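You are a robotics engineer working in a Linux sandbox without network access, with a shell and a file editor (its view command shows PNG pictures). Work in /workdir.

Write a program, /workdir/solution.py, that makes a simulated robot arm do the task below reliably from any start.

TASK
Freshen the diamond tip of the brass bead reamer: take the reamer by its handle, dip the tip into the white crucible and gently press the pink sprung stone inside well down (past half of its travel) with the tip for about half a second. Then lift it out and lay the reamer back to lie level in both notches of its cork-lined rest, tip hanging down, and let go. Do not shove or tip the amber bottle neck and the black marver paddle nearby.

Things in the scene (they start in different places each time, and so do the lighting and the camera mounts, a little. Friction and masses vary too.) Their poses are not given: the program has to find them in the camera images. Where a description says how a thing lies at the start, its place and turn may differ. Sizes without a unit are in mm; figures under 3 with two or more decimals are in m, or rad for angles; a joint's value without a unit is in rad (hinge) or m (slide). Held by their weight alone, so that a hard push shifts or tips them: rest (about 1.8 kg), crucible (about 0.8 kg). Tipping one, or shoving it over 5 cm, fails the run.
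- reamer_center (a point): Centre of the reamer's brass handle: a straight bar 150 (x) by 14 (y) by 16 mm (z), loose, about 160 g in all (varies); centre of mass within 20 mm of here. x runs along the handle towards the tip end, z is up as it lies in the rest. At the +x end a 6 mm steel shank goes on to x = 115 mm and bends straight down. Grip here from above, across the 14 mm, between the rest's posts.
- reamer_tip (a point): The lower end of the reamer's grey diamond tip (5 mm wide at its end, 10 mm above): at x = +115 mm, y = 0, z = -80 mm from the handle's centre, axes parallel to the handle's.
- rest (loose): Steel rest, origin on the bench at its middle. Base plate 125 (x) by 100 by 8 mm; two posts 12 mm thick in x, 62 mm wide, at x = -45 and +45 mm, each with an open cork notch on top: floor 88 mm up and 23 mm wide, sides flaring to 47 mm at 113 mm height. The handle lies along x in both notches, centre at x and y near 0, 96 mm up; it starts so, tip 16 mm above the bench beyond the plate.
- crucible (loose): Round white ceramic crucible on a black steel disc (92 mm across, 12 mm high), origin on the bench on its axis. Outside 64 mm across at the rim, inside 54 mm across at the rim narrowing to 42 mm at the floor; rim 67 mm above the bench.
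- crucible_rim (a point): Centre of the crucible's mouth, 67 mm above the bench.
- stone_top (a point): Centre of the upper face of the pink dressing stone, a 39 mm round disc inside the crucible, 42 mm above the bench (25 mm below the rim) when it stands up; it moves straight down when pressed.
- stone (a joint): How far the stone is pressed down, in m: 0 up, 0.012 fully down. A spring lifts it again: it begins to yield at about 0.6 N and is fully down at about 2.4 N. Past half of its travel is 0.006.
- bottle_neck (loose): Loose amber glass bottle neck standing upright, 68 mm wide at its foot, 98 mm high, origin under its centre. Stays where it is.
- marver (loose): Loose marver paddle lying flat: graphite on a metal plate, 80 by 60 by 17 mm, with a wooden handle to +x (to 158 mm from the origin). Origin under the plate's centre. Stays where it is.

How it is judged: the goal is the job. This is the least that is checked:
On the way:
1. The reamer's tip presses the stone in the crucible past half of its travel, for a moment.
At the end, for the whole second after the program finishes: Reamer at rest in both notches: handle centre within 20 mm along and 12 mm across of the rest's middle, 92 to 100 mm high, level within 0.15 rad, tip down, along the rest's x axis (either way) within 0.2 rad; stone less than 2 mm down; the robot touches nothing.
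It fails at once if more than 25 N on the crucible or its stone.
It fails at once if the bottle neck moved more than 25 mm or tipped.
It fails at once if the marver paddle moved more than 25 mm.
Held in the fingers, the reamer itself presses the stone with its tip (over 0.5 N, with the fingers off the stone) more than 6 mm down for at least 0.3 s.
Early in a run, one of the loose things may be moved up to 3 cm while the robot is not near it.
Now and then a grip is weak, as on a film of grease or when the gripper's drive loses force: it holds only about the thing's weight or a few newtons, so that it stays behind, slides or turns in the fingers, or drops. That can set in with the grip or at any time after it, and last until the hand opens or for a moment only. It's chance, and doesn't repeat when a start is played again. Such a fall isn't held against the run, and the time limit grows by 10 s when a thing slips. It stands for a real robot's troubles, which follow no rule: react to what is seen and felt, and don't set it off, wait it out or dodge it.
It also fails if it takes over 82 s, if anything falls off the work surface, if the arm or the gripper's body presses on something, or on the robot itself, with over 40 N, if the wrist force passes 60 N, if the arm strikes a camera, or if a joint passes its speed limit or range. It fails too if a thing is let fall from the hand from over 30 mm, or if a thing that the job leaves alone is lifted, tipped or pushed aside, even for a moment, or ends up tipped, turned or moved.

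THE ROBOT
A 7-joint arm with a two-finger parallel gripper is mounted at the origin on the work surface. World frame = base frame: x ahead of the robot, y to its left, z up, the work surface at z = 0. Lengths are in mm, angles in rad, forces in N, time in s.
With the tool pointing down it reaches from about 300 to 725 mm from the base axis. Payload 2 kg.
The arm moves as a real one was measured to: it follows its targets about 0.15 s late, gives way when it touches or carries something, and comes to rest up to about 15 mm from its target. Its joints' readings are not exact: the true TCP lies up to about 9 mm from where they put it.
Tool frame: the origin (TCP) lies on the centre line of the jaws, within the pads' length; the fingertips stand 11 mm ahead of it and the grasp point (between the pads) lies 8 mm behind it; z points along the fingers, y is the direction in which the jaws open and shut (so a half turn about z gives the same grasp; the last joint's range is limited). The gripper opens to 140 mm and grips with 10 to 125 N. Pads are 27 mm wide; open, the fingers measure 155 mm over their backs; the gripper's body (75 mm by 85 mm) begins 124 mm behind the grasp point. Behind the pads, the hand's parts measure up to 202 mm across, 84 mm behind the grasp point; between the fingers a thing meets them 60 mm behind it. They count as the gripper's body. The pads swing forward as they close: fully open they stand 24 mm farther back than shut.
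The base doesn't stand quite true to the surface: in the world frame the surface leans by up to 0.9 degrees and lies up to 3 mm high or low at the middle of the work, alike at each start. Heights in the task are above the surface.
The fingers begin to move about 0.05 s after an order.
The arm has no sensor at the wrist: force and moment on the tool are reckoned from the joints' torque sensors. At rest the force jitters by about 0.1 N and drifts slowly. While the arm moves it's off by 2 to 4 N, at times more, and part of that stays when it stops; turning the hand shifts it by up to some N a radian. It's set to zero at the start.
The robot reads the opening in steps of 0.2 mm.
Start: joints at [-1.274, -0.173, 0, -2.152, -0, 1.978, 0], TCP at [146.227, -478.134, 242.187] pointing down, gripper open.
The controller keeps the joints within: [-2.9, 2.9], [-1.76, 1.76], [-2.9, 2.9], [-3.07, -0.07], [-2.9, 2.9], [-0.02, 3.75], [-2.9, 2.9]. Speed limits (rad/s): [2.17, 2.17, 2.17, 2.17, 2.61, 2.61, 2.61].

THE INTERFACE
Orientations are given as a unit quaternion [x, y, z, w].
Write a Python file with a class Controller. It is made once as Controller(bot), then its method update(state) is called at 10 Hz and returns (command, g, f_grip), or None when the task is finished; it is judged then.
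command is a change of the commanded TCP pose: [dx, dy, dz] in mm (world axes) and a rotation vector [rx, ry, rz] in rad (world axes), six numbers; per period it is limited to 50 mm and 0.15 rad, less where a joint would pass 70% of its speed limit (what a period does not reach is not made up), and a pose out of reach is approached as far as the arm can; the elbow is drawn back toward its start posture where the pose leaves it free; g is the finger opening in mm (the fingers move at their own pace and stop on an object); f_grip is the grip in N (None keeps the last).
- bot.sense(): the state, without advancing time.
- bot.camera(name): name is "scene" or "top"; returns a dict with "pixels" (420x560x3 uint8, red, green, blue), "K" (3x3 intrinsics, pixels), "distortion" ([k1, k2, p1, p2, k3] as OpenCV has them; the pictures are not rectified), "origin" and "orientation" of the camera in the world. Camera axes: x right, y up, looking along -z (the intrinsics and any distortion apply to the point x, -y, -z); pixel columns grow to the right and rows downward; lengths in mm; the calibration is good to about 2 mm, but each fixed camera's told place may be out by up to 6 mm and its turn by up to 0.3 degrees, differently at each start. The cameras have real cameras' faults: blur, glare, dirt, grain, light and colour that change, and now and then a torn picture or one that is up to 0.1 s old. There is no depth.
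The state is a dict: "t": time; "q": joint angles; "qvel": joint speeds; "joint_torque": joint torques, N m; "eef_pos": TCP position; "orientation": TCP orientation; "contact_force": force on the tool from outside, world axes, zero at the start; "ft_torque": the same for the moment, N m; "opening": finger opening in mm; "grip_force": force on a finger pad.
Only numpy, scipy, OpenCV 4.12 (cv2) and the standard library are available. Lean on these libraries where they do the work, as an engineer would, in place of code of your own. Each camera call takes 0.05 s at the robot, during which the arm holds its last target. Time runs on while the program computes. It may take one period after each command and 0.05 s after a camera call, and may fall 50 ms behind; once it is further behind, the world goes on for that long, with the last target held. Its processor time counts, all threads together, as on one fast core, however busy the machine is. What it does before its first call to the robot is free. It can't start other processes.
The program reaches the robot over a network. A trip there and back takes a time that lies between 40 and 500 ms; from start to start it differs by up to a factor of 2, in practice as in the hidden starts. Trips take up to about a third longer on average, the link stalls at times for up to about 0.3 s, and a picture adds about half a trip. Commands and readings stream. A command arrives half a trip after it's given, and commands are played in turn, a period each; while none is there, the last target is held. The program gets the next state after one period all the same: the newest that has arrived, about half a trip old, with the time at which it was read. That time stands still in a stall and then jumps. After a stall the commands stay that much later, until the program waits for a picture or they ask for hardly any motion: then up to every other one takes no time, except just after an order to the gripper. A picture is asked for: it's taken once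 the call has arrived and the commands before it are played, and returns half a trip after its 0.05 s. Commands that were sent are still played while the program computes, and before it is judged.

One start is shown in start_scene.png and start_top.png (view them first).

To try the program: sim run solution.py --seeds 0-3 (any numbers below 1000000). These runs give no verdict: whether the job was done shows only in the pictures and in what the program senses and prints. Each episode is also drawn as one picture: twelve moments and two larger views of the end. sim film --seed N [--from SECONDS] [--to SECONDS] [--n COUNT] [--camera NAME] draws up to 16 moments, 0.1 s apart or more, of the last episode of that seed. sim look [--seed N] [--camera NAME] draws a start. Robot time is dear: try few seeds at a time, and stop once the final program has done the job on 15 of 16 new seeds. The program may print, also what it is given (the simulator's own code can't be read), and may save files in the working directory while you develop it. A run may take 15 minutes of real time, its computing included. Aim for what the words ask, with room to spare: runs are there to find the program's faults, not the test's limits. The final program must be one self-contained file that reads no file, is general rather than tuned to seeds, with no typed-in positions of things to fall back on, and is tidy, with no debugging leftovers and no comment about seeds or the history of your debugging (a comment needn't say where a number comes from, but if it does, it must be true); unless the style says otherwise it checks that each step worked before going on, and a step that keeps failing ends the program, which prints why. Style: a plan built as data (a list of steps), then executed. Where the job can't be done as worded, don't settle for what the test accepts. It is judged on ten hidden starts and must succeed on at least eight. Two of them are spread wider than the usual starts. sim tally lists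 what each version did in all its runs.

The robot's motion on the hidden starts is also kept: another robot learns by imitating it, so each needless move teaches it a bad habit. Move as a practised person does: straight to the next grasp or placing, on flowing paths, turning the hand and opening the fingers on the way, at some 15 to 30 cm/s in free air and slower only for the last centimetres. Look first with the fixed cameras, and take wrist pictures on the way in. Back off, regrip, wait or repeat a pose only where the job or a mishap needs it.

View /workdir/start_scene.png

View /workdir/start_top.png

```bash
cd /workdir; ls -la; sim --help; sim run --help; sim look --help; sim film --help; nproc; python3 -c "import numpy,scipy,cv2;print(numpy.__version__,scipy.__version__,cv2.__version__)"; python3 -c "import matplotlib"
```

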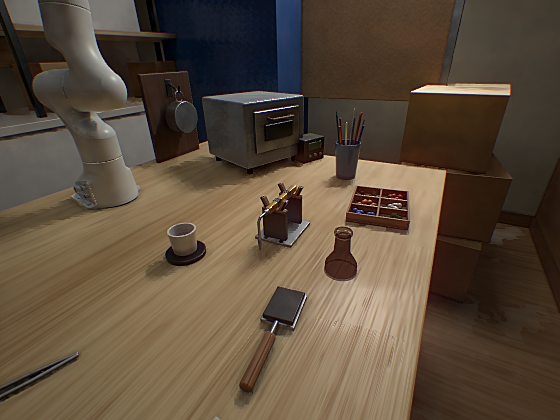

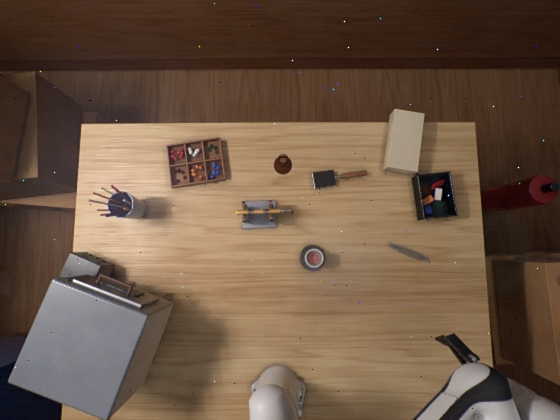

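```text
total 588
drwxr-xr-x  3 agent agent   4096 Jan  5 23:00 .
drwxr-xr-x 23 root  root    4096 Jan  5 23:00 ..
drwxr-xr-x  2 agent agent   4096 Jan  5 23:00 pics
-rw-r--r--  1 agent agent 305509 Jan  1  1970 start_scene.png
-rw-r--r--  1 agent agent 281274 Jan  1  1970 start_top.png
usage: sim [-h] {run,look,film,tally} ...

positional arguments:
  {run,look,film,tally}

options:
  -h, --help            show this help message and exit
usage: sim run [-h] [--seeds SEEDS] [--film] program

positional arguments:
  program

options:
  -h, --help     show this help message and exit
  --seeds SEEDS
  --film
usage: sim look [-h] [--seed SEED] [--camera CAMERA]

options:
  -h, --help       show this help message and exit
  --seed SEED
  --camera CAMERA
usage: sim film [-h] [--seed SEED] [--from START] [--to STOP] [--n N]
                [--camera CAMERA]

options:
  -h, --help       show this help message and exit
  --seed SEED
  --from START
  --to STOP
  --n N
  --camera CAMERA
4
2.3.5 1.16.1 4.12.0
Traceback (most recent call last):
  File "<string>", line 1, in <module>
    import matplotlib
ModuleNotFoundError: No module named 'matplotlib'
```

```bash
cd /workdir; mkdir -p data; cat > grab.py <<'E'
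import numpy as np, pickle, os, time
class Controller:
    def __init__(s, bot):
        s.bot=bot
    def update(s, st):
        d={'st':st,'top':[],'scene':[]}
        for i in range(3):
            for n in('top','scene'):
                d[n].append(s.bot.camera(n)); 
        print(st, s.bot.sense()['t'])
        for n in('top','scene'): print({k:v for k,v in d[n][0].items() if k!='pixels'})
        k=len(os.listdir('data'))
        pickle.dump(d,open('data/%d.pkl'%time.time_ns(),'wb'))
        return None
E
time sim run grab.py --seeds 0-1; ls data pics; sim look --seed 5; sim tally
```

```text
seed 0: ran (2.65 s)
  peaks (forces smoothed over 0.04 s; joint_speed as a share of its limit): {'wrist_N': 0.06, 'joint_speed': 0.0}
  printed:
    {'t': 0.0, 'q': array([-1.27400160e+00, -1.68661699e-01,  3.15946431e-06, -2.15072785e+00,
           -1.72731672e-08,  1.97833299e+00,  3.25795250e-06]), 'qvel': array([-2.55872164e-03, -5.20638607e-04, -1.98444547e-03, -4.08078147e-04,
            1.53094297e-03,  3.92525444e-03, -9.88521084e-05]), 'joint_torque': array([ -0.09165875, -26.9284177 ,  -0.29807915,  24.37306328,
             0.64292892,   2.63372891,  -0.06434069]), 'eef_pos': array([ 146.22278634, -478.11626099,  240.28020805]), 'orientation': array([ 0.80388182, -0.59478613, -0.00150068, -0.00110999]), 'contact_force': array([0., 0., 0.]), 'ft_torque': array([-0.00178398, -0.00115394, -0.00268339]), 'grip_force': 0.0, 'opening': 139.92} 1.275
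    {'K': array([[342.83375,   0.     , 279.4825 ],
           [  0.     , 342.37875, 208.345  ],
           [  0.     ,   0.     ,   1.     ]]), 'distortion': array([-0.05131,  0.06301, -0.00028,  0.00131, -0.0217 ]), 'origin': array([ 469.16261528,    6.83275491, 1216.5000281 ]), 'orientation': array([-0.04289558,  0.0532429 ,  0.70771637, -0.70318042])}
    {'K': array([[294.62222222,   0.        , 279.5       ],
           [  0.        , 294.62222222, 209.5       ],
           [  0.        ,   0.        ,   1.        ]]), 'distortion': array([ 0.003 , -0.0001,  0.    ,  0.    ,  0.    ]), 'origin': array([ 904.24590843, -511.92948655,  439.45279515]), 'orientation': array([0.47360104, 0.12431471, 0.22318699, 0.84287334])}
seed 1: ran (2.73 s)
  peaks (forces smoothed over 0.04 s; joint_speed as a share of its limit): {'wrist_N': 0.06, 'joint_speed': 0.0}
  printed:
    {'t': 0.0, 'q': array([-1.27399952e+00, -1.68659791e-01,  2.56327123e-07, -2.15072992e+00,
            5.70785868e-07,  1.97833849e+00, -8.56710143e-07]), 'qvel': array([-0.00218707,  0.00042322,  0.00286447,  0.00179059,  0.00184997,
            0.00199609,  0.00062928]), 'joint_torque': array([ -0.09039699, -26.91902899,  -0.29356565,  24.38423949,
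             0.65129227,   2.63733483,  -0.06448769]), 'eef_pos': array([ 146.22285509, -478.11710788,  240.27875436]), 'orientation': array([ 0.80388274, -0.59478489, -0.00149976, -0.00110996]), 'contact_force': array([0., 0., 0.]), 'ft_torque': array([ 0.00264799, -0.00605849,  0.00179246]), 'grip_force': 0.0, 'opening': 139.92} 1.3667
    {'K': array([[342.83375,   0.     , 279.4825 ],
           [  0.     , 342.37875, 208.345  ],
           [  0.     ,   0.     ,   1.     ]]), 'distortion': array([-0.05131,  0.06301, -0.00028,  0.00131, -0.0217 ]), 'origin': array([ 451.4906404 ,   17.66285379, 1237.28820051]), 'orientation': array([-0.04774574,  0.05486683,  0.71204299, -0.69835861])}
    {'K': array([[294.62222222,   0.        , 279.5       ],
           [  0.        , 294.62222222, 209.5       ],
           [  0.        ,   0.        ,   1.        ]]), 'distortion': array([ 0.003 , -0.0001,  0.    ,  0.    ,  0.    ]), 'origin': array([ 907.34253963, -533.81381963,  401.3680601 ]), 'orientation': array([0.50164399, 0.1246096 , 0.2149911 , 0.82861606])}
2 run
data:
1799213638119588977.pkl
1799213638266362532.pkl

pics:
picture: /workdir/pics/look_1.png
version 1, grab.py: 2 runs, on seeds 0-1; peak wrist force 0 N, highest fall 0 mm, largest shift of a thing to be left alone 0 mm
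The program as it stands hasn't run.

real	0m4.775s
user	0m0.028s
sys	0m0.006s
```

```bash
cd /workdir; sed -i '/print(/d' grab.py; sim run grab.py --seeds 2-13 | grep seed; cat > common.py <<'E'
import pickle,glob,numpy as np,cv2
from scipy.spatial.transform import Rotation as R
D=[pickle.load(open(f,'rb')) for f in sorted(glob.glob('/workdir/data/*.pkl'))]
def save(n,im): cv2.imwrite('/workdir/pics/'+n+'.png',np.ascontiguousarray(im[...,::-1]))
def grid(L,c):
    L=list(L)
    while len(L)%c: L.append(L[0]*0)
    return np.vstack([np.hstack(L[i:i+c]) for i in range(0,len(L),c)])
E
python3 -c "
from common import *
save('t',grid([d['top'][0]['pixels'][90:390,80:500] for d in D],4))
save('s',grid([d['scene'][0]['pixels'][90:390,60:480] for d in D],4))
for d in D: print(d['top'][0]['origin'].round(),d['scene'][0]['origin'].round())
"; ls pics
```

View /workdir/pics/t.png

View /workdir/pics/s.png

```text
seed 2: ran (2.7 s)
seed 3: ran (2.8 s)
seed 4: ran (2.47 s)
seed 5: ran (2.67 s)
seed 6: ran (2.82 s)
seed 7: ran (2.99 s)
seed 8: ran (2.5 s)
seed 9: ran (2.44 s)
seed 10: ran (2.9 s)
seed 11: ran (2.66 s)
seed 12: ran (3.12 s)
seed 13: ran (2.79 s)
[ 469.    7. 1217.] [ 904. -512.  439.]
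[ 451.   18. 1237.] [ 907. -534.  401.]
[ 462.   29. 1228.] [ 911. -524.  426.]
[ 453.    5. 1241.] [ 920. -496.  426.]
[ 463.   35. 1242.] [ 924. -506.  425.]
[ 476.   18. 1244.] [ 923. -521.  427.]
[ 489.    3. 1231.] [ 906. -518.  432.]
[ 448.    8. 1221.] [ 899. -530.  401.]
[ 483.   26. 1233.] [ 938. -513.  400.]
[ 462.   17. 1242.] [ 912. -505.  412.]
[ 488.    8. 1248.] [ 908. -507.  424.]
[ 458.   10. 1248.] [ 899. -496.  424.]
[ 486.   15. 1244.] [ 928. -511.  429.]
[ 471.   24. 1231.] [ 911. -506.  435.]
look_1.png
s.png
t.png
```

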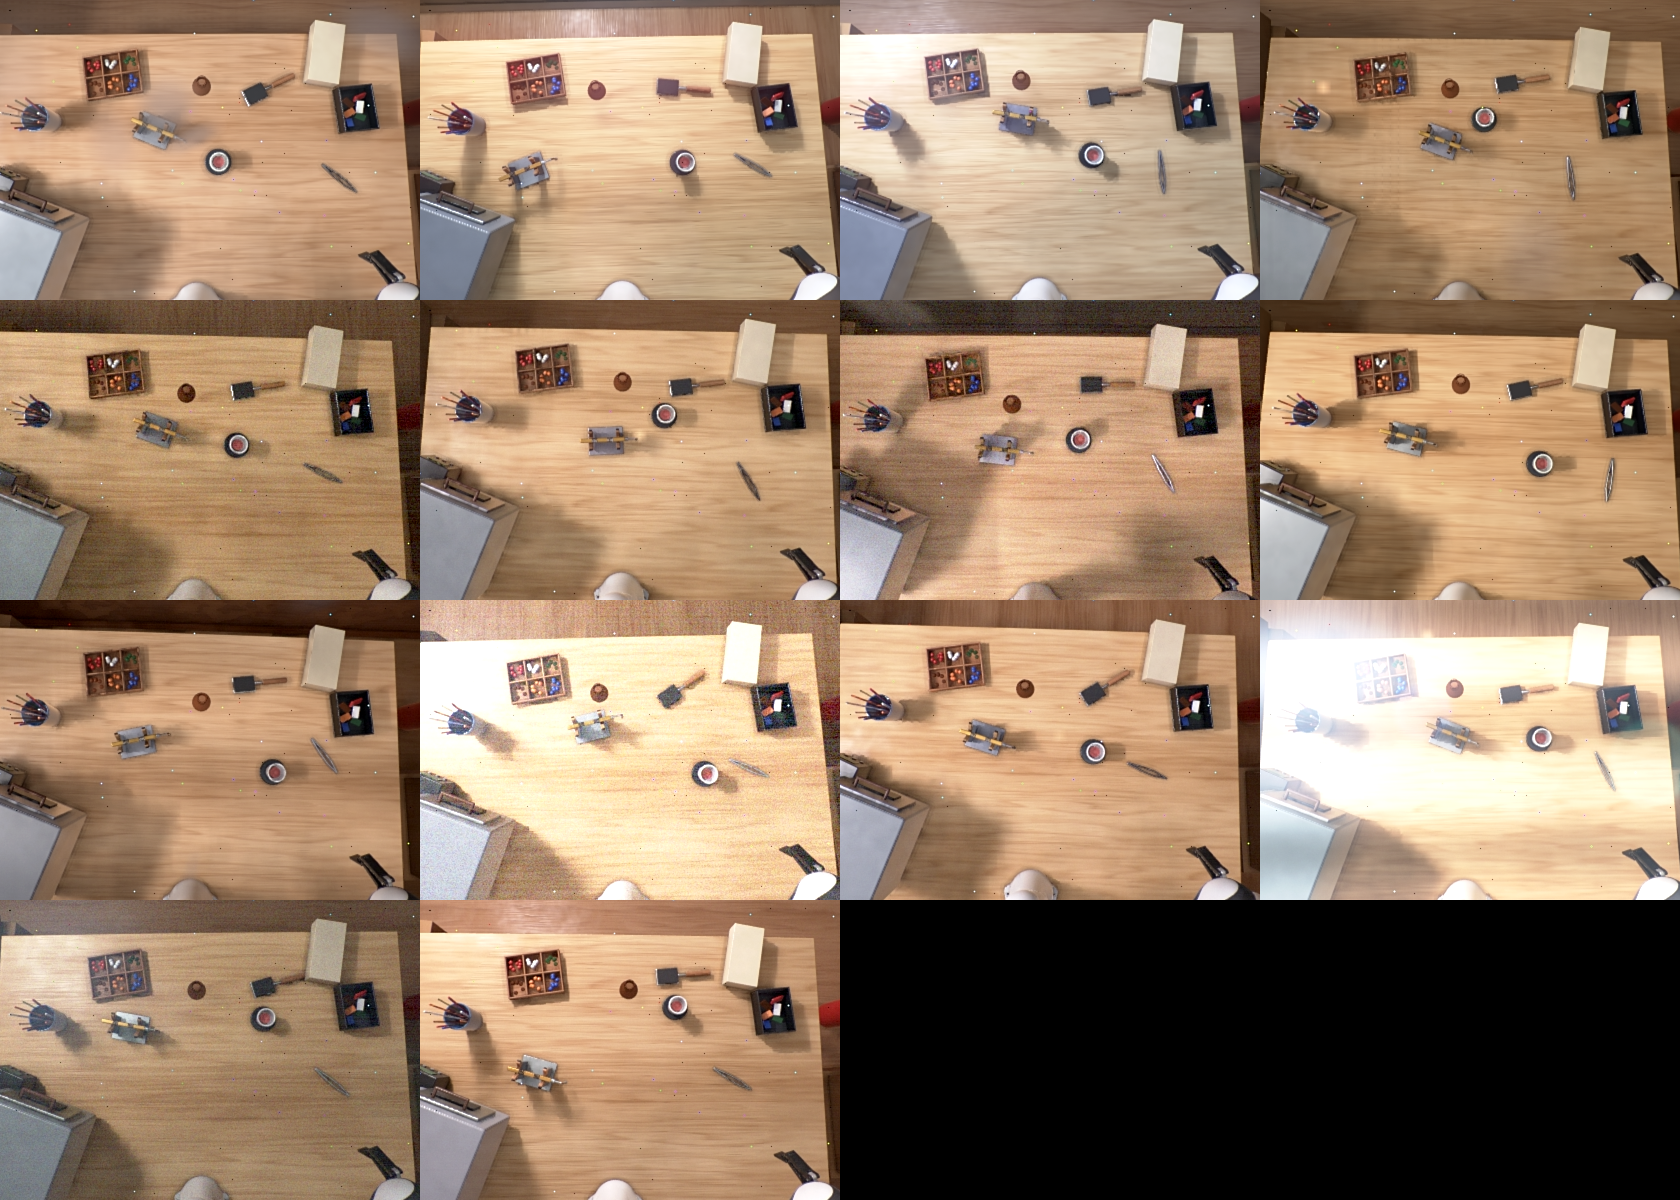

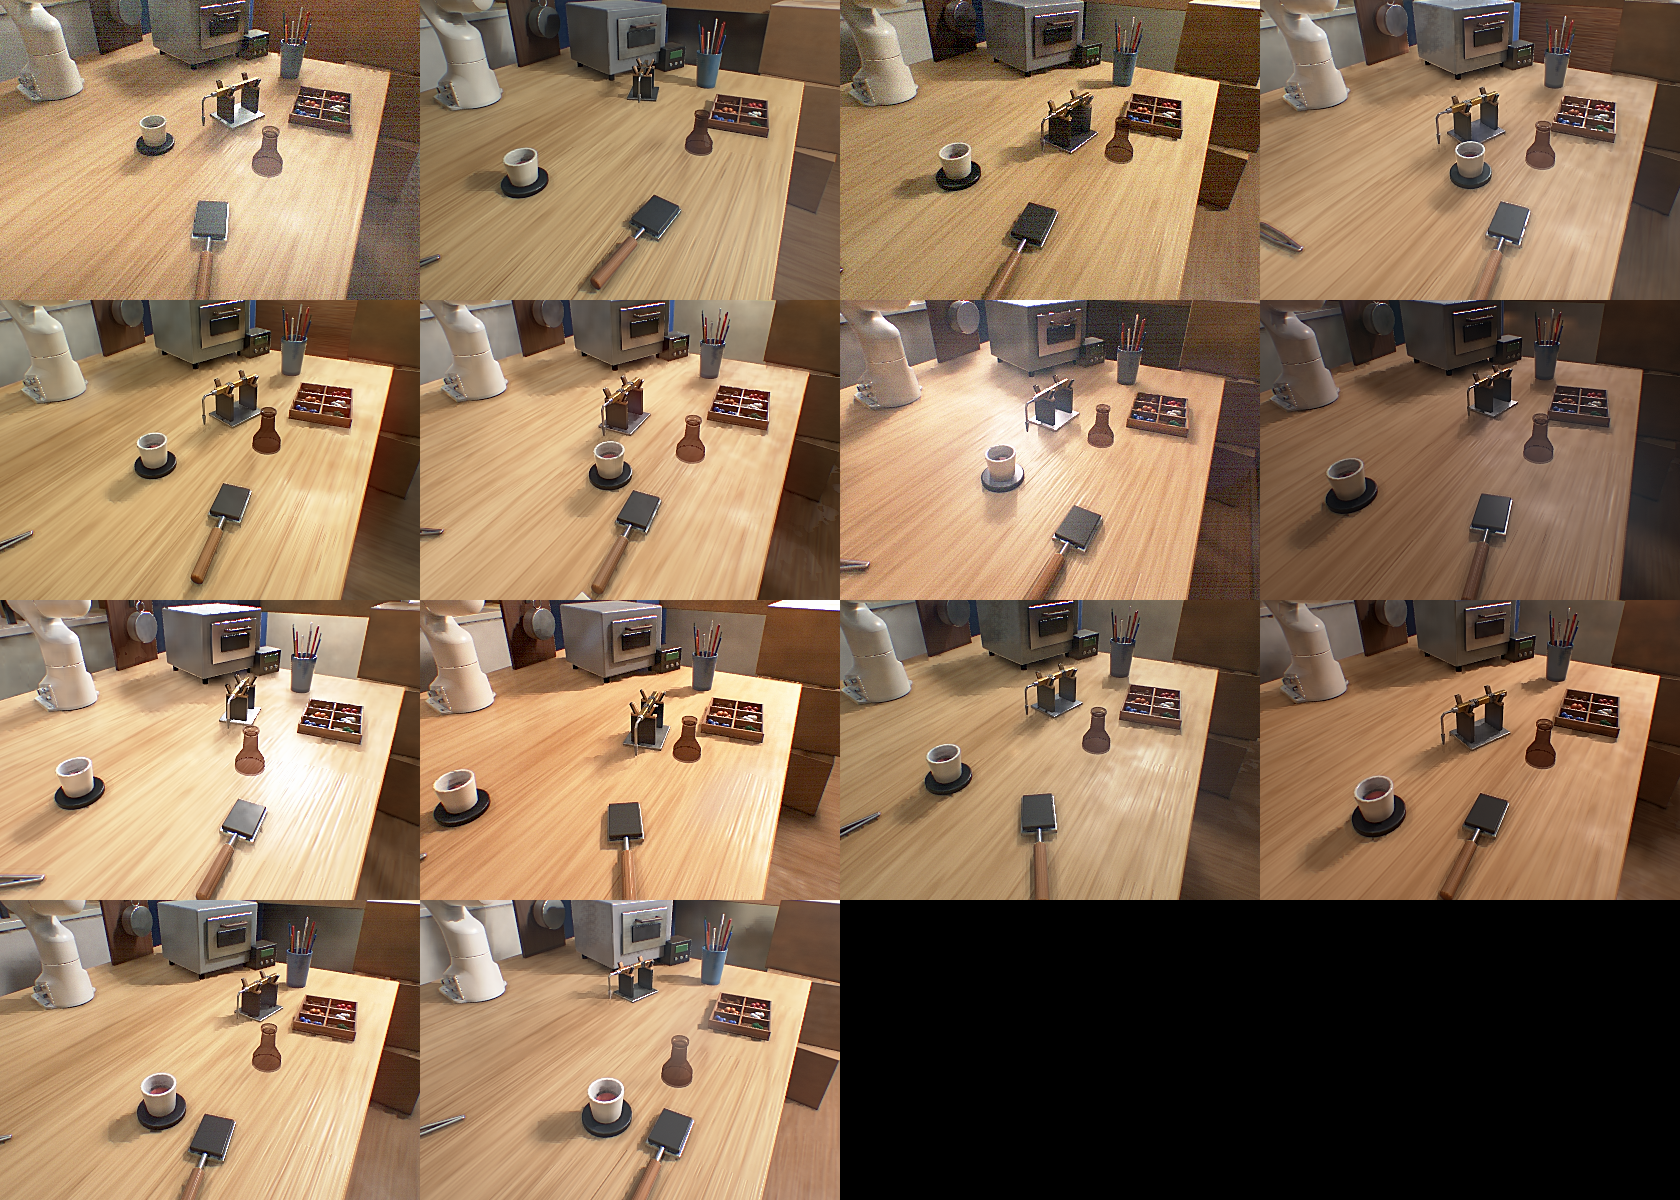

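```bash
cd /workdir; python3 -c "
from common import *
T=[(157,130),(108,170),(180,118),(182,141),(157,130),(187,141),(159,149),(147,139),(138,142),(171,127),(145,136),(190,136),(131,128),(115,173)]
S=[(234,103),(222,80),(230,122),(215,117),(232,103),(202,107),(213,100),(232,93),(238,100),(228,122),(215,95),(215,120),(258,97),(214,80)]
z=lambda im,x,y,h:cv2.resize(im[y-h:y+h,x-h:x+h],(400,400),interpolation=cv2.INTER_CUBIC)
save('t',grid([z(d['top'][0]['pixels'],x+80,y+90,42) for d,(x,y) in zip(D,T)][:12],4))
save('s',grid([z(d['scene'][0]['pixels'],x+60,y+90,44) for d,(x,y) in zip(D,S)][:12],4))
"
```

View /workdir/pics/t.png

View /workdir/pics/s.png

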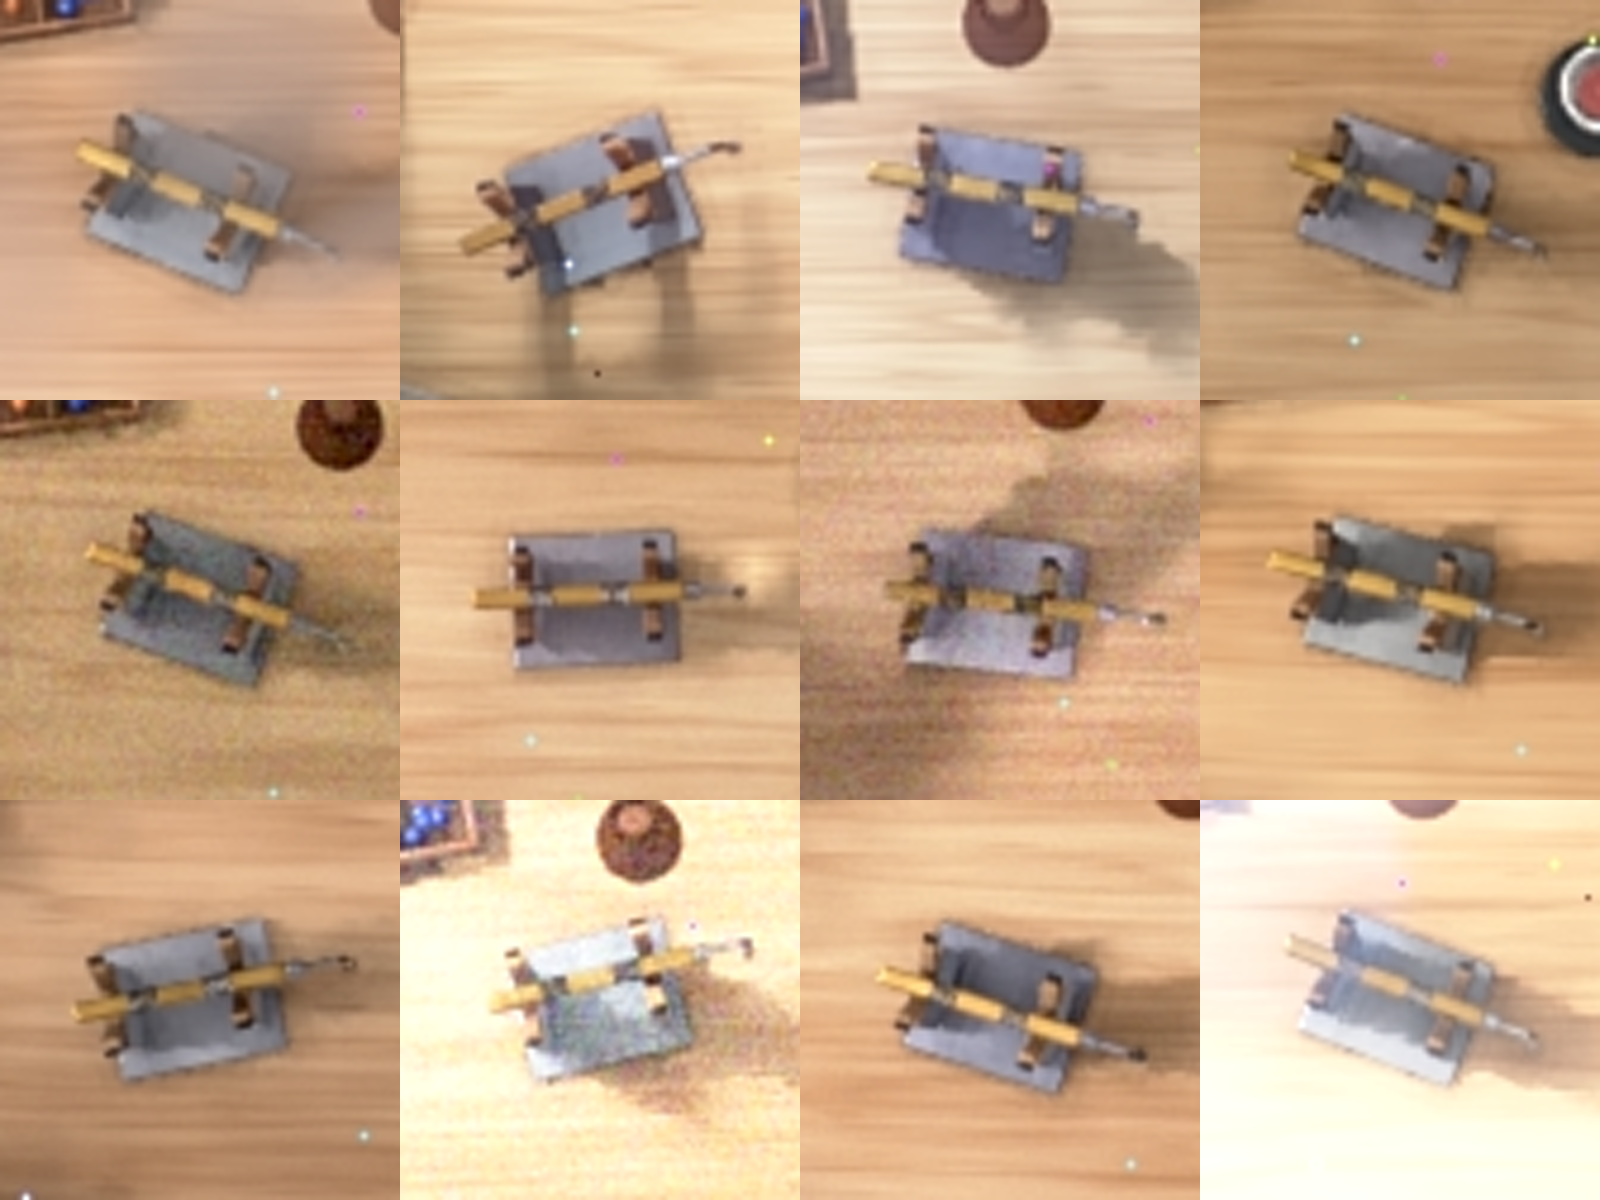

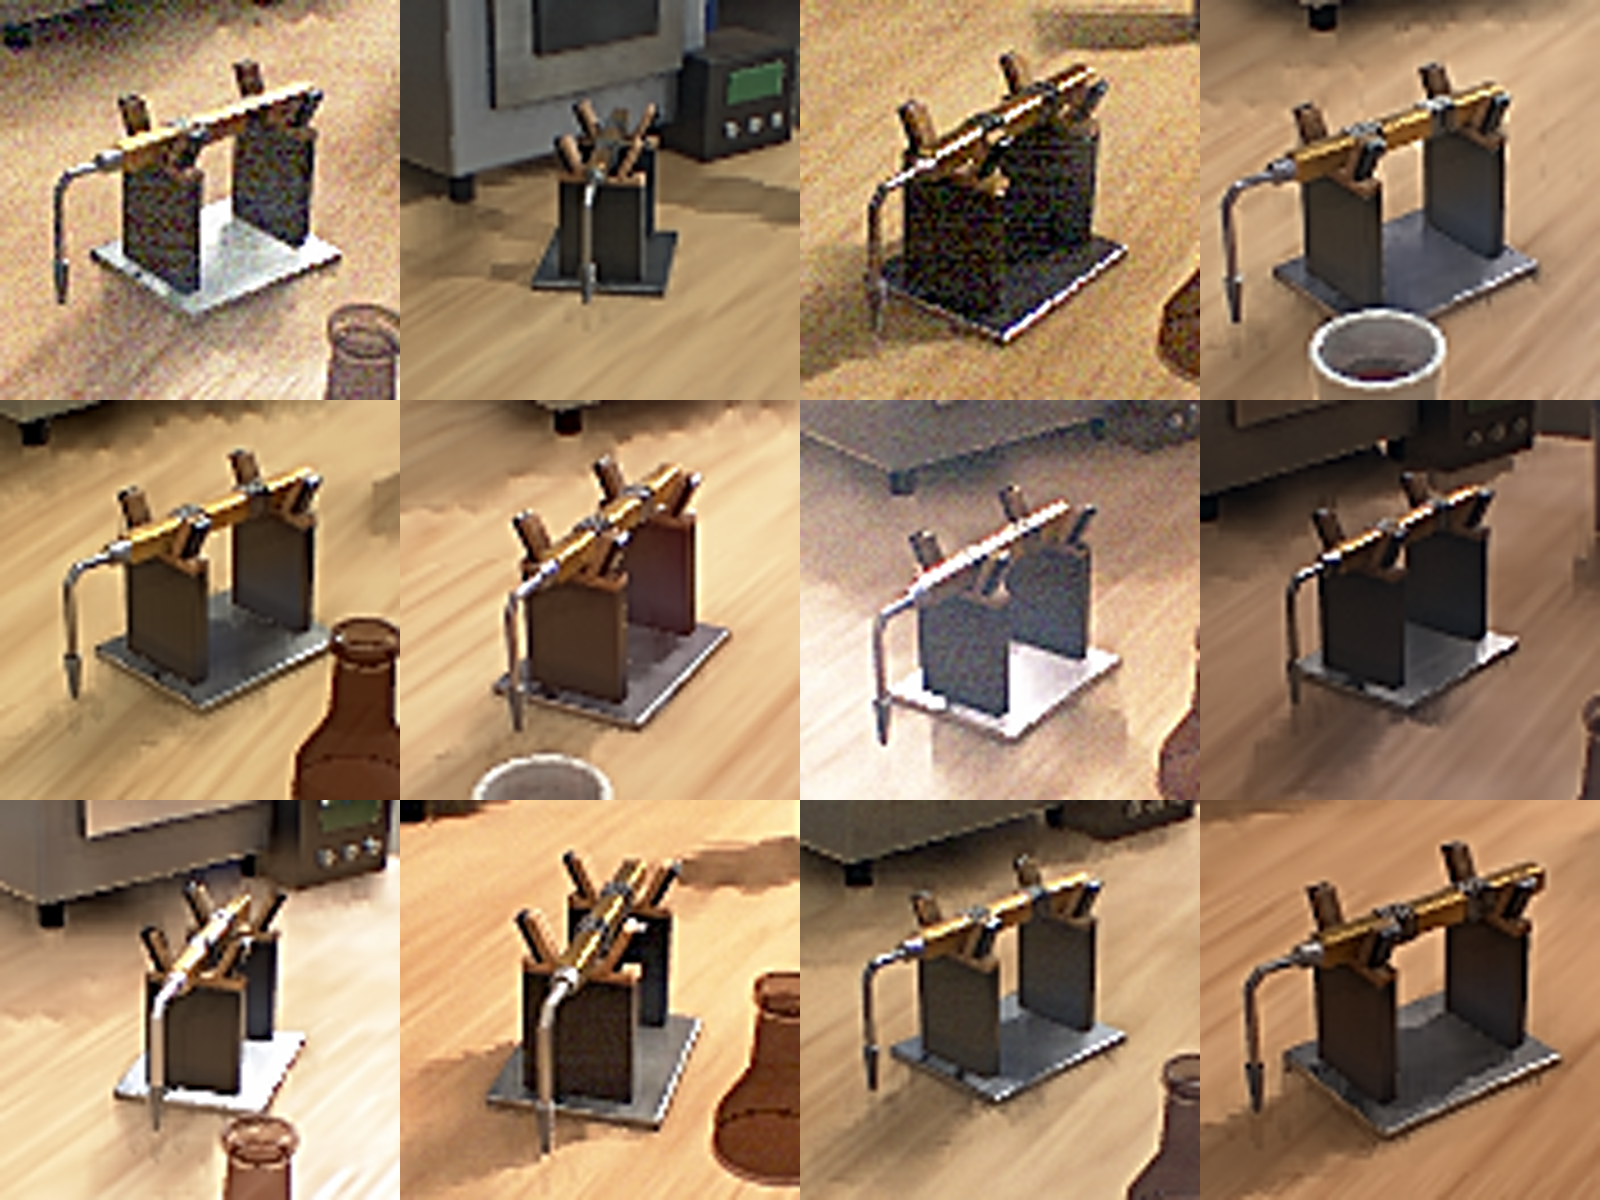

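```bash
cd /workdir; cat > vis.py <<'E'
import itertools

import cv2
import numpy as np
from scipy.spatial import ConvexHull
from scipy.spatial.transform import Rotation

UP = np.array([0.0, 0.0, 1.0])


def turn(axis, angle):
    return Rotation.from_euler(axis, angle).as_matrix()


def span(half, step):
    n = int(round(half / step))
    return np.arange(-n, n + 1) * float(step)


def lattice(xs, ys, zs=(0.0,)):
    return np.stack(np.meshgrid(xs, ys, zs, indexing="ij"), -1).reshape(-1, 3).astype(float)


# ---------------------------------------------------------------- shapes

class Solid:
    """A convex part: its face planes, and points spaced along its edges."""

    def __init__(self, corners):
        corners = np.asarray(corners, float)
        hull = ConvexHull(corners)
        self.planes = np.unique(hull.equations.round(6), axis=0)
        rows = []
        for i, neighbours in enumerate(hull.neighbors):
            for k, j in enumerate(neighbours):
                n1, n2 = hull.equations[[i, j], :3]
                if j < i or n1 @ n2 > 0.9999:
                    continue
                a, b = corners[np.delete(hull.simplices[i], k)]
                length = np.linalg.norm(b - a)
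                n = int(np.ceil(length / 6))
                rows += [np.r_[a + (b - a) * (m + 0.5) / n, (b - a) / n, n1, n2] for m in range(n)]
        self.edges = np.array(rows)

    def hides(self, points, eye):
        """Whether the line of sight from each point to the eye passes through the part."""
        start = points @ self.planes[:, :3].T + self.planes[:, 3] + 0.2
        rate = (eye - points) @ self.planes[:, :3].T + 1e-9
        cross = -start / rate
        return np.where(rate < 0, cross, 0).max(1).clip(0) < np.where(rate > 0, cross, 1).min(1)


def box(xs, ys, zs):
    return Solid(list(itertools.product(xs, ys, zs)))


def lathe(profile, axis=2, at=(0, 0, 0), sides=24):
    """A round part from (radius, position along the axis) pairs."""
    angles = np.arange(sides) * 2 * np.pi / sides
    points = [(r * np.cos(a), r * np.sin(a), h) for r, h in profile for a in angles]
    return Solid(np.roll(points, axis - 2, axis=1) + at)


def prong(x, side):
    section = [(11.5, 88), (23.5, 113), (30.5, 109.5), (20, 88)]
    return Solid([(x + dx, side * y, z) for dx in (-6, 6) for y, z in section])


def reamer_parts(z):
    return [box((-75, 75), (-7, 7), (z - 8, z + 8)),
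            lathe([(5, 75), (5, 86)], 0, (0, 0, z), 12),
            lathe([(3, 86), (3, 112)], 0, (0, 0, z), 12),
            lathe([(3, -4), (3, -60)], 2, (115, 0, z), 12),
            lathe([(5, -60), (2.5, -80)], 2, (115, 0, z), 12)]


REAMER = reamer_parts(0)
REST = ([box((-62.5, 62.5), (-50, 50), (0, 8))]
        + [box((x - 6, x + 6), (-31, 31), (8, 88)) for x in (-45, 45)]
        + [prong(x, side) for x in (-45, 45) for side in (-1, 1)])
LOADED_REST = REST + reamer_parts(96)
CRUCIBLE = [lathe([(46, 0), (46, 12)]), lathe([(26, 12), (32, 67)]), lathe([(27, 66.9), (27, 67.1)])]
BOTTLE = [lathe([(34, 0), (33, 22), (15, 55)]), lathe([(15, 55), (15, 98)])]


def outline(parts, eye, screens=()):
    """Points and steps along the edges that show from the eye, all in the thing's frame."""
    points, steps, n1, n2 = np.split(np.vstack([part.edges for part in parts]), 4, axis=1)
    front1, front2 = (((eye - points) * n).sum(1) > 0 for n in (n1, n2))
    keep = (front1 != front2) | (front1 & ((n1 * n2).sum(1) < 0.6))
    points, steps = points[keep], steps[keep]
    keep = ~np.any([part.hides(points, eye) for part in (*parts, *screens)], axis=0)
    return points[keep], steps[keep]


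# ---------------------------------------------------------------- seeing

class View:
    """One rectified picture, with a map of the direction and clarity of its edges."""

    def __init__(self, shot):
        pixels = shot["pixels"]
        median = cv2.medianBlur(pixels, 3)
        self.image = cv2.undistort(pixels, shot["K"], shot["distortion"]).astype(np.float32)
        self.eye = np.array(shot["origin"], float)
        self.matrix = shot["K"] @ np.diag([1, -1, -1]) @ Rotation.from_quat(shot["orientation"]).as_matrix().T
        smooth = cv2.GaussianBlur(np.sqrt(self.image + 10), (0, 0), 0.7)
        gx, gy = (cv2.Scharr(smooth, -1, *d, scale=1 / 32) for d in ((1, 0), (0, 1)))
        xx, yy, xy = (cv2.transform(m, np.ones((1, 3))) for m in (gx * gx, gy * gy, gx * gy))
        energy = xx + yy
        floor = 4 * np.median(energy[::4, ::4]) + 0.02 + cv2.blur(energy, (9, 9))
        self.field = np.dstack([xx - yy, 2 * xy]) / (energy + floor)[..., None]
        self.blurred = cv2.GaussianBlur(self.field, (0, 0), 1.0)

    def project(self, points):
        h = (points - self.eye) @ self.matrix.T
        return h[..., :2] / h[..., 2:]

    def match(self, edges, rotation, places, coarse=False):
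        """How well the edges, turned and put at each of the places, lie on the picture's edges."""
        points, steps = (e @ rotation.T for e in edges)
        middle = places.mean(0)
        du, dv = (self.project(middle + points + steps) - self.project(middle + points)).T
        length = np.hypot(du, dv) + 1e-9
        weights = np.c_[du * du - dv * dv, 2 * du * dv] / -(length * length.sum())[:, None]
        a = (self.matrix @ points.T).astype(np.float32)[:, None, :]
        b = (self.matrix @ (places - self.eye).T).astype(np.float32)[:, :, None]
        u, v, w = a + b
        samples = cv2.remap(self.blurred if coarse else self.field, u / w, v / w, cv2.INTER_LINEAR)
        return samples.reshape(len(places), -1) @ weights.ravel().astype(np.float32)


def fit_upright(view, parts, place, yaw, reach, swing=0.0):
    """The best (score, place, yaw) of an upright thing within reach and swing of a guess."""
    for step, yaw_step in ((3.0, 0.06), (1.2, 0.02), (0.4, 0.007)):
        edges = outline(parts, (view.eye - place) @ turn("z", yaw))
        places = place + lattice(span(reach, step), span(reach, step))
        yaws = yaw + span(swing, yaw_step)
        scores = np.array([view.match(edges, turn("z", a), places, step > 2) for a in yaws])
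        i, j = np.unravel_index(scores.argmax(), scores.shape)
        place, yaw = places[j], yaws[i]
        reach, swing = 1.6 * step, min(swing, 1.2 * yaw_step)
    return float(scores.max()), place, yaw


def candidates(view, parts, rotations, count, height=0.0):
    """The likeliest (place, rotation index) pairs of a thing anywhere in reach, seen from above."""
    places = lattice(np.arange(200, 820, 7), span(520, 7), [height])
    radius = np.hypot(places[:, 0], places[:, 1])
    places = places[(radius > 270) & (radius < 830)]
    scores = []
    for rotation in rotations:
        points, steps = outline(parts, (view.eye - places.mean(0)) @ rotation)
        skip = max(1, len(points) // 60)
        scores.append(view.match((points[::skip], steps[::skip]), rotation, places, True))
    which, best = np.argmax(scores, 0), np.max(scores, 0)
    found = []
    for _ in range(count):
        i = best.argmax()
        found.append((places[i], which[i]))
        best[np.linalg.norm(places - places[i], axis=1) < 25] = -1
    return found
E
cat > t1.py <<'E'
from common import *
from vis import *
import time
cv2.setNumThreads(1)
def crop(v,parts,p,Rm,h=45,zc=50,screens=()):
    c=v.project(p+Rm@np.array([0,0,zc]) if np.isscalar(zc) else p+Rm@zc); s=400/(2*h)
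    M=np.array([[s,0,200-s*c[0]],[0,s,200-s*c[1]]])
    im=cv2.warpAffine(v.image,M,(400,400),flags=cv2.INTER_CUBIC).clip(0,255).astype(np.uint8)
    pts,_=outline(parts,(v.eye-p)@Rm,screens)
    for u in v.project(pts@Rm.T+p): cv2.circle(im,tuple((M@[*u,1]).round().astype(int).tolist()),1,(0,255,0),-1)
    return im
if __name__=='__main__':
  out={k:[] for k in 'rcb'}
  np.set_printoptions(precision=1,suppress=True)
  for n,d in enumerate(D):
    t=time.process_time()
    T,S=View(d['top'][0]),View(d['scene'][0])
    for k,parts,yaws in(('r',LOADED_REST,np.arange(48)*np.pi/24),('c',CRUCIBLE,[0]),('b',BOTTLE,[0])):
        res=[];sw=0.12*(k=='r')
        for p,i in candidates(T,parts,[turn('z',a) for a in yaws],4 if k=='r' else 8):
            a=fit_upright(T,parts,p,yaws[i],9,sw); b=fit_upright(S,parts,a[1],a[2],21,sw/2)
            res.append((a[0]+b[0],len(res),a,b))
        res.sort(key=lambda r:-r[0]); _,ix,a,b=res[0]
        r2=[r[0] for r in res if np.linalg.norm(r[2][1]-a[1])>15]+[0]
        print(n,k,ix,'%.2f %.2f next %.2f'%(a[0],b[0],r2[0]),a[1][:2],(b[1]-a[1])[:2],'%.3f %.3f'%(a[2],b[2]-a[2]),'t %.2f'%(time.process_time()-t))
        out[k]+=[crop(v,parts,f[1],turn('z',f[2]),45 if k=='r' else 35) for v,f in((T,a),(S,b))]
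  for k in out: save('fit'+k,grid(out[k][:12],4))
  save('fitc',grid(out['c'][:6]+out['b'][:6],4))
E
OPENBLAS_NUM_THREADS=1 python3 t1.py | sort -k2,2 -s
```

View /workdir/pics/fitr.png

View /workdir/pics/fitc.png

```text
0 b 0 0.49 0.44 next 0.52 [752.6 -17.2] [-9.8  6. ] 0.000 0.000 t 0.56
1 b 0 0.48 0.49 next 0.52 [736.4  87. ] [  4.8 -10. ] 0.000 0.000 t 0.52
2 b 0 0.48 0.42 next 0.50 [762.6  57.6] [-0.4  2.2] 0.000 0.000 t 0.54
3 b 0 0.49 0.50 next 0.50 [744.8  46.8] [-0.8  8.2] 0.000 0.000 t 0.56
4 b 0 0.49 0.50 next 0.51 [732.4  40.6] [-12.4   3.8] 0.000 0.000 t 0.53
5 b 0 0.49 0.50 next 0.54 [748.2   9.6] [-3.8  5.6] 0.000 0.000 t 0.52
6 b 0 0.47 0.52 next 0.57 [688.2  88.4] [-1.2  9. ] 0.000 0.000 t 0.51
7 b 0 0.47 0.50 next 0.46 [753.6  14.4] [0.  6.8] 0.000 0.000 t 0.52
8 b 0 0.51 0.47 next 0.44 [692.2 -22.4] [3.4 0.6] 0.000 0.000 t 0.53
9 b 0 0.48 0.51 next 0.47 [739.   69.6] [-14.6   7.8] 0.000 0.000 t 0.52
10 b 0 0.51 0.51 next 0.52 [716.4  42. ] [-0.4  9.4] 0.000 0.000 t 0.51
11 b 0 0.47 0.49 next 0.46 [740.4  30.6] [ 2.2 -1.8] 0.000 0.000 t 0.52
12 b 0 0.50 0.50 next 0.48 [734.6  13.6] [-11.6   2.2] 0.000 0.000 t 0.50
13 b 0 0.50 0.50 next 0.48 [738.2 -39. ] [ 0.4 -3.8] 0.000 0.000 t 0.50
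0 c 0 0.51 0.46 next 0.43 [481.2 -75.2] [-14.2   7.2] 0.000 0.000 t 0.51
1 c 0 0.51 0.51 next 0.46 [ 468.2 -216. ] [  5.2 -10. ] 0.000 0.000 t 0.48
2 c 0 0.53 0.49 next 0.45 [ 487.8 -189. ] [ 0.  -0.4] 0.000 0.000 t 0.49
3 c 0 0.47 0.52 next 0.45 [632.6 -79. ] [-1.8  8.6] 0.000 0.000 t 0.52
4 c 0 0.51 0.53 next 0.46 [ 543.4 -144. ] [-9.8  3. ] 0.000 0.000 t 0.48
5 c 0 0.53 0.53 next 0.47 [ 625.8 -144.6] [-1.2  7.6] 0.000 0.000 t 0.48
6 c 0 0.51 0.48 next 0.44 [ 559.2 -151.4] [-0.8  8. ] 0.000 0.000 t 0.48
7 c 0 0.55 0.52 next 0.44 [ 477.  -269.8] [-5.6  7.6] 0.000 0.000 t 0.48
8 c 0 0.53 0.51 next 0.51 [ 445.4 -283.4] [4.8 3.8] 0.000 0.000 t 0.49
9 c 0 0.51 0.51 next 0.44 [ 434.8 -301.4] [-14.6   2.2] 0.000 0.000 t 0.48
10 c 0 0.54 0.53 next 0.48 [ 493.2 -208.2] [-2.6  6. ] 0.000 0.000 t 0.47
11 c 0 0.53 0.54 next 0.45 [ 553.8 -274.2] [0.4 1.2] 0.000 0.000 t 0.47
12 c 0 0.53 0.54 next 0.49 [ 624.4 -227.8] [-10.4   3. ] 0.000 0.000 t 0.46
13 c 0 0.52 0.57 next 0.48 [ 673.4 -208.6] [ 1.6 -1.2] 0.000 0.000 t 0.46
0 r 0 0.23 0.30 next 0.19 [594.8 148.4] [-12.    7.8] 4.327 -0.027 t 0.46
1 r 1 0.23 0.28 next 0.25 [450.6 332. ] [  8.8 -15.4] 1.943 -0.007 t 0.43
2 r 0 0.23 0.19 next 0.22 [620.8  69.2] [3.4 0.8] 1.409 -0.007 t 0.44
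3 r 3 0.24 0.24 next 0.14 [550.8  76.4] [-1.8  5.6] 1.251 -0.020 t 0.47
4 r 1 0.23 0.25 next 0.21 [593.4 143.4] [-7.2  0. ] 1.278 -0.040 t 0.43
5 r 0 0.27 0.26 next 0.23 [529.8  63.4] [2.6 2.2] 4.772 0.027 t 0.42
6 r 0 0.20 0.28 next 0.18 [522.8 133.8] [1.2 5.2] 4.608 -0.040 t 0.42
7 r 1 0.15 0.04 next 0.19 [269.  470.8] [16.6  6.8] 1.184 0.060 t 0.43
8 r 0 0.25 0.27 next 0.19 [541.8 203. ] [11.  -8.4] 1.786 -0.013 t 0.44
9 r 0 0.20 0.29 next 0.22 [617.4 103.2] [-13.4   1. ] 1.786 0.013 t 0.43
10 r 1 0.19 0.29 next 0.24 [532.8 183.8] [2.6 2.6] 4.431 -0.020 t 0.42
11 r 0 0.20 0.29 next 0.19 [570.2  50. ] [ 1.4 -3.8] 4.347 -0.013 t 0.42
12 r 0 0.22 0.21 next 0.30 [600.2 254. ] [-3.4 -8.8] 4.528 0.033 t 0.41
13 r 0 0.21 0.21 next 0.21 [436.6 286. ] [ 14.4 -23.8] 1.296 0.067 t 0.41
```

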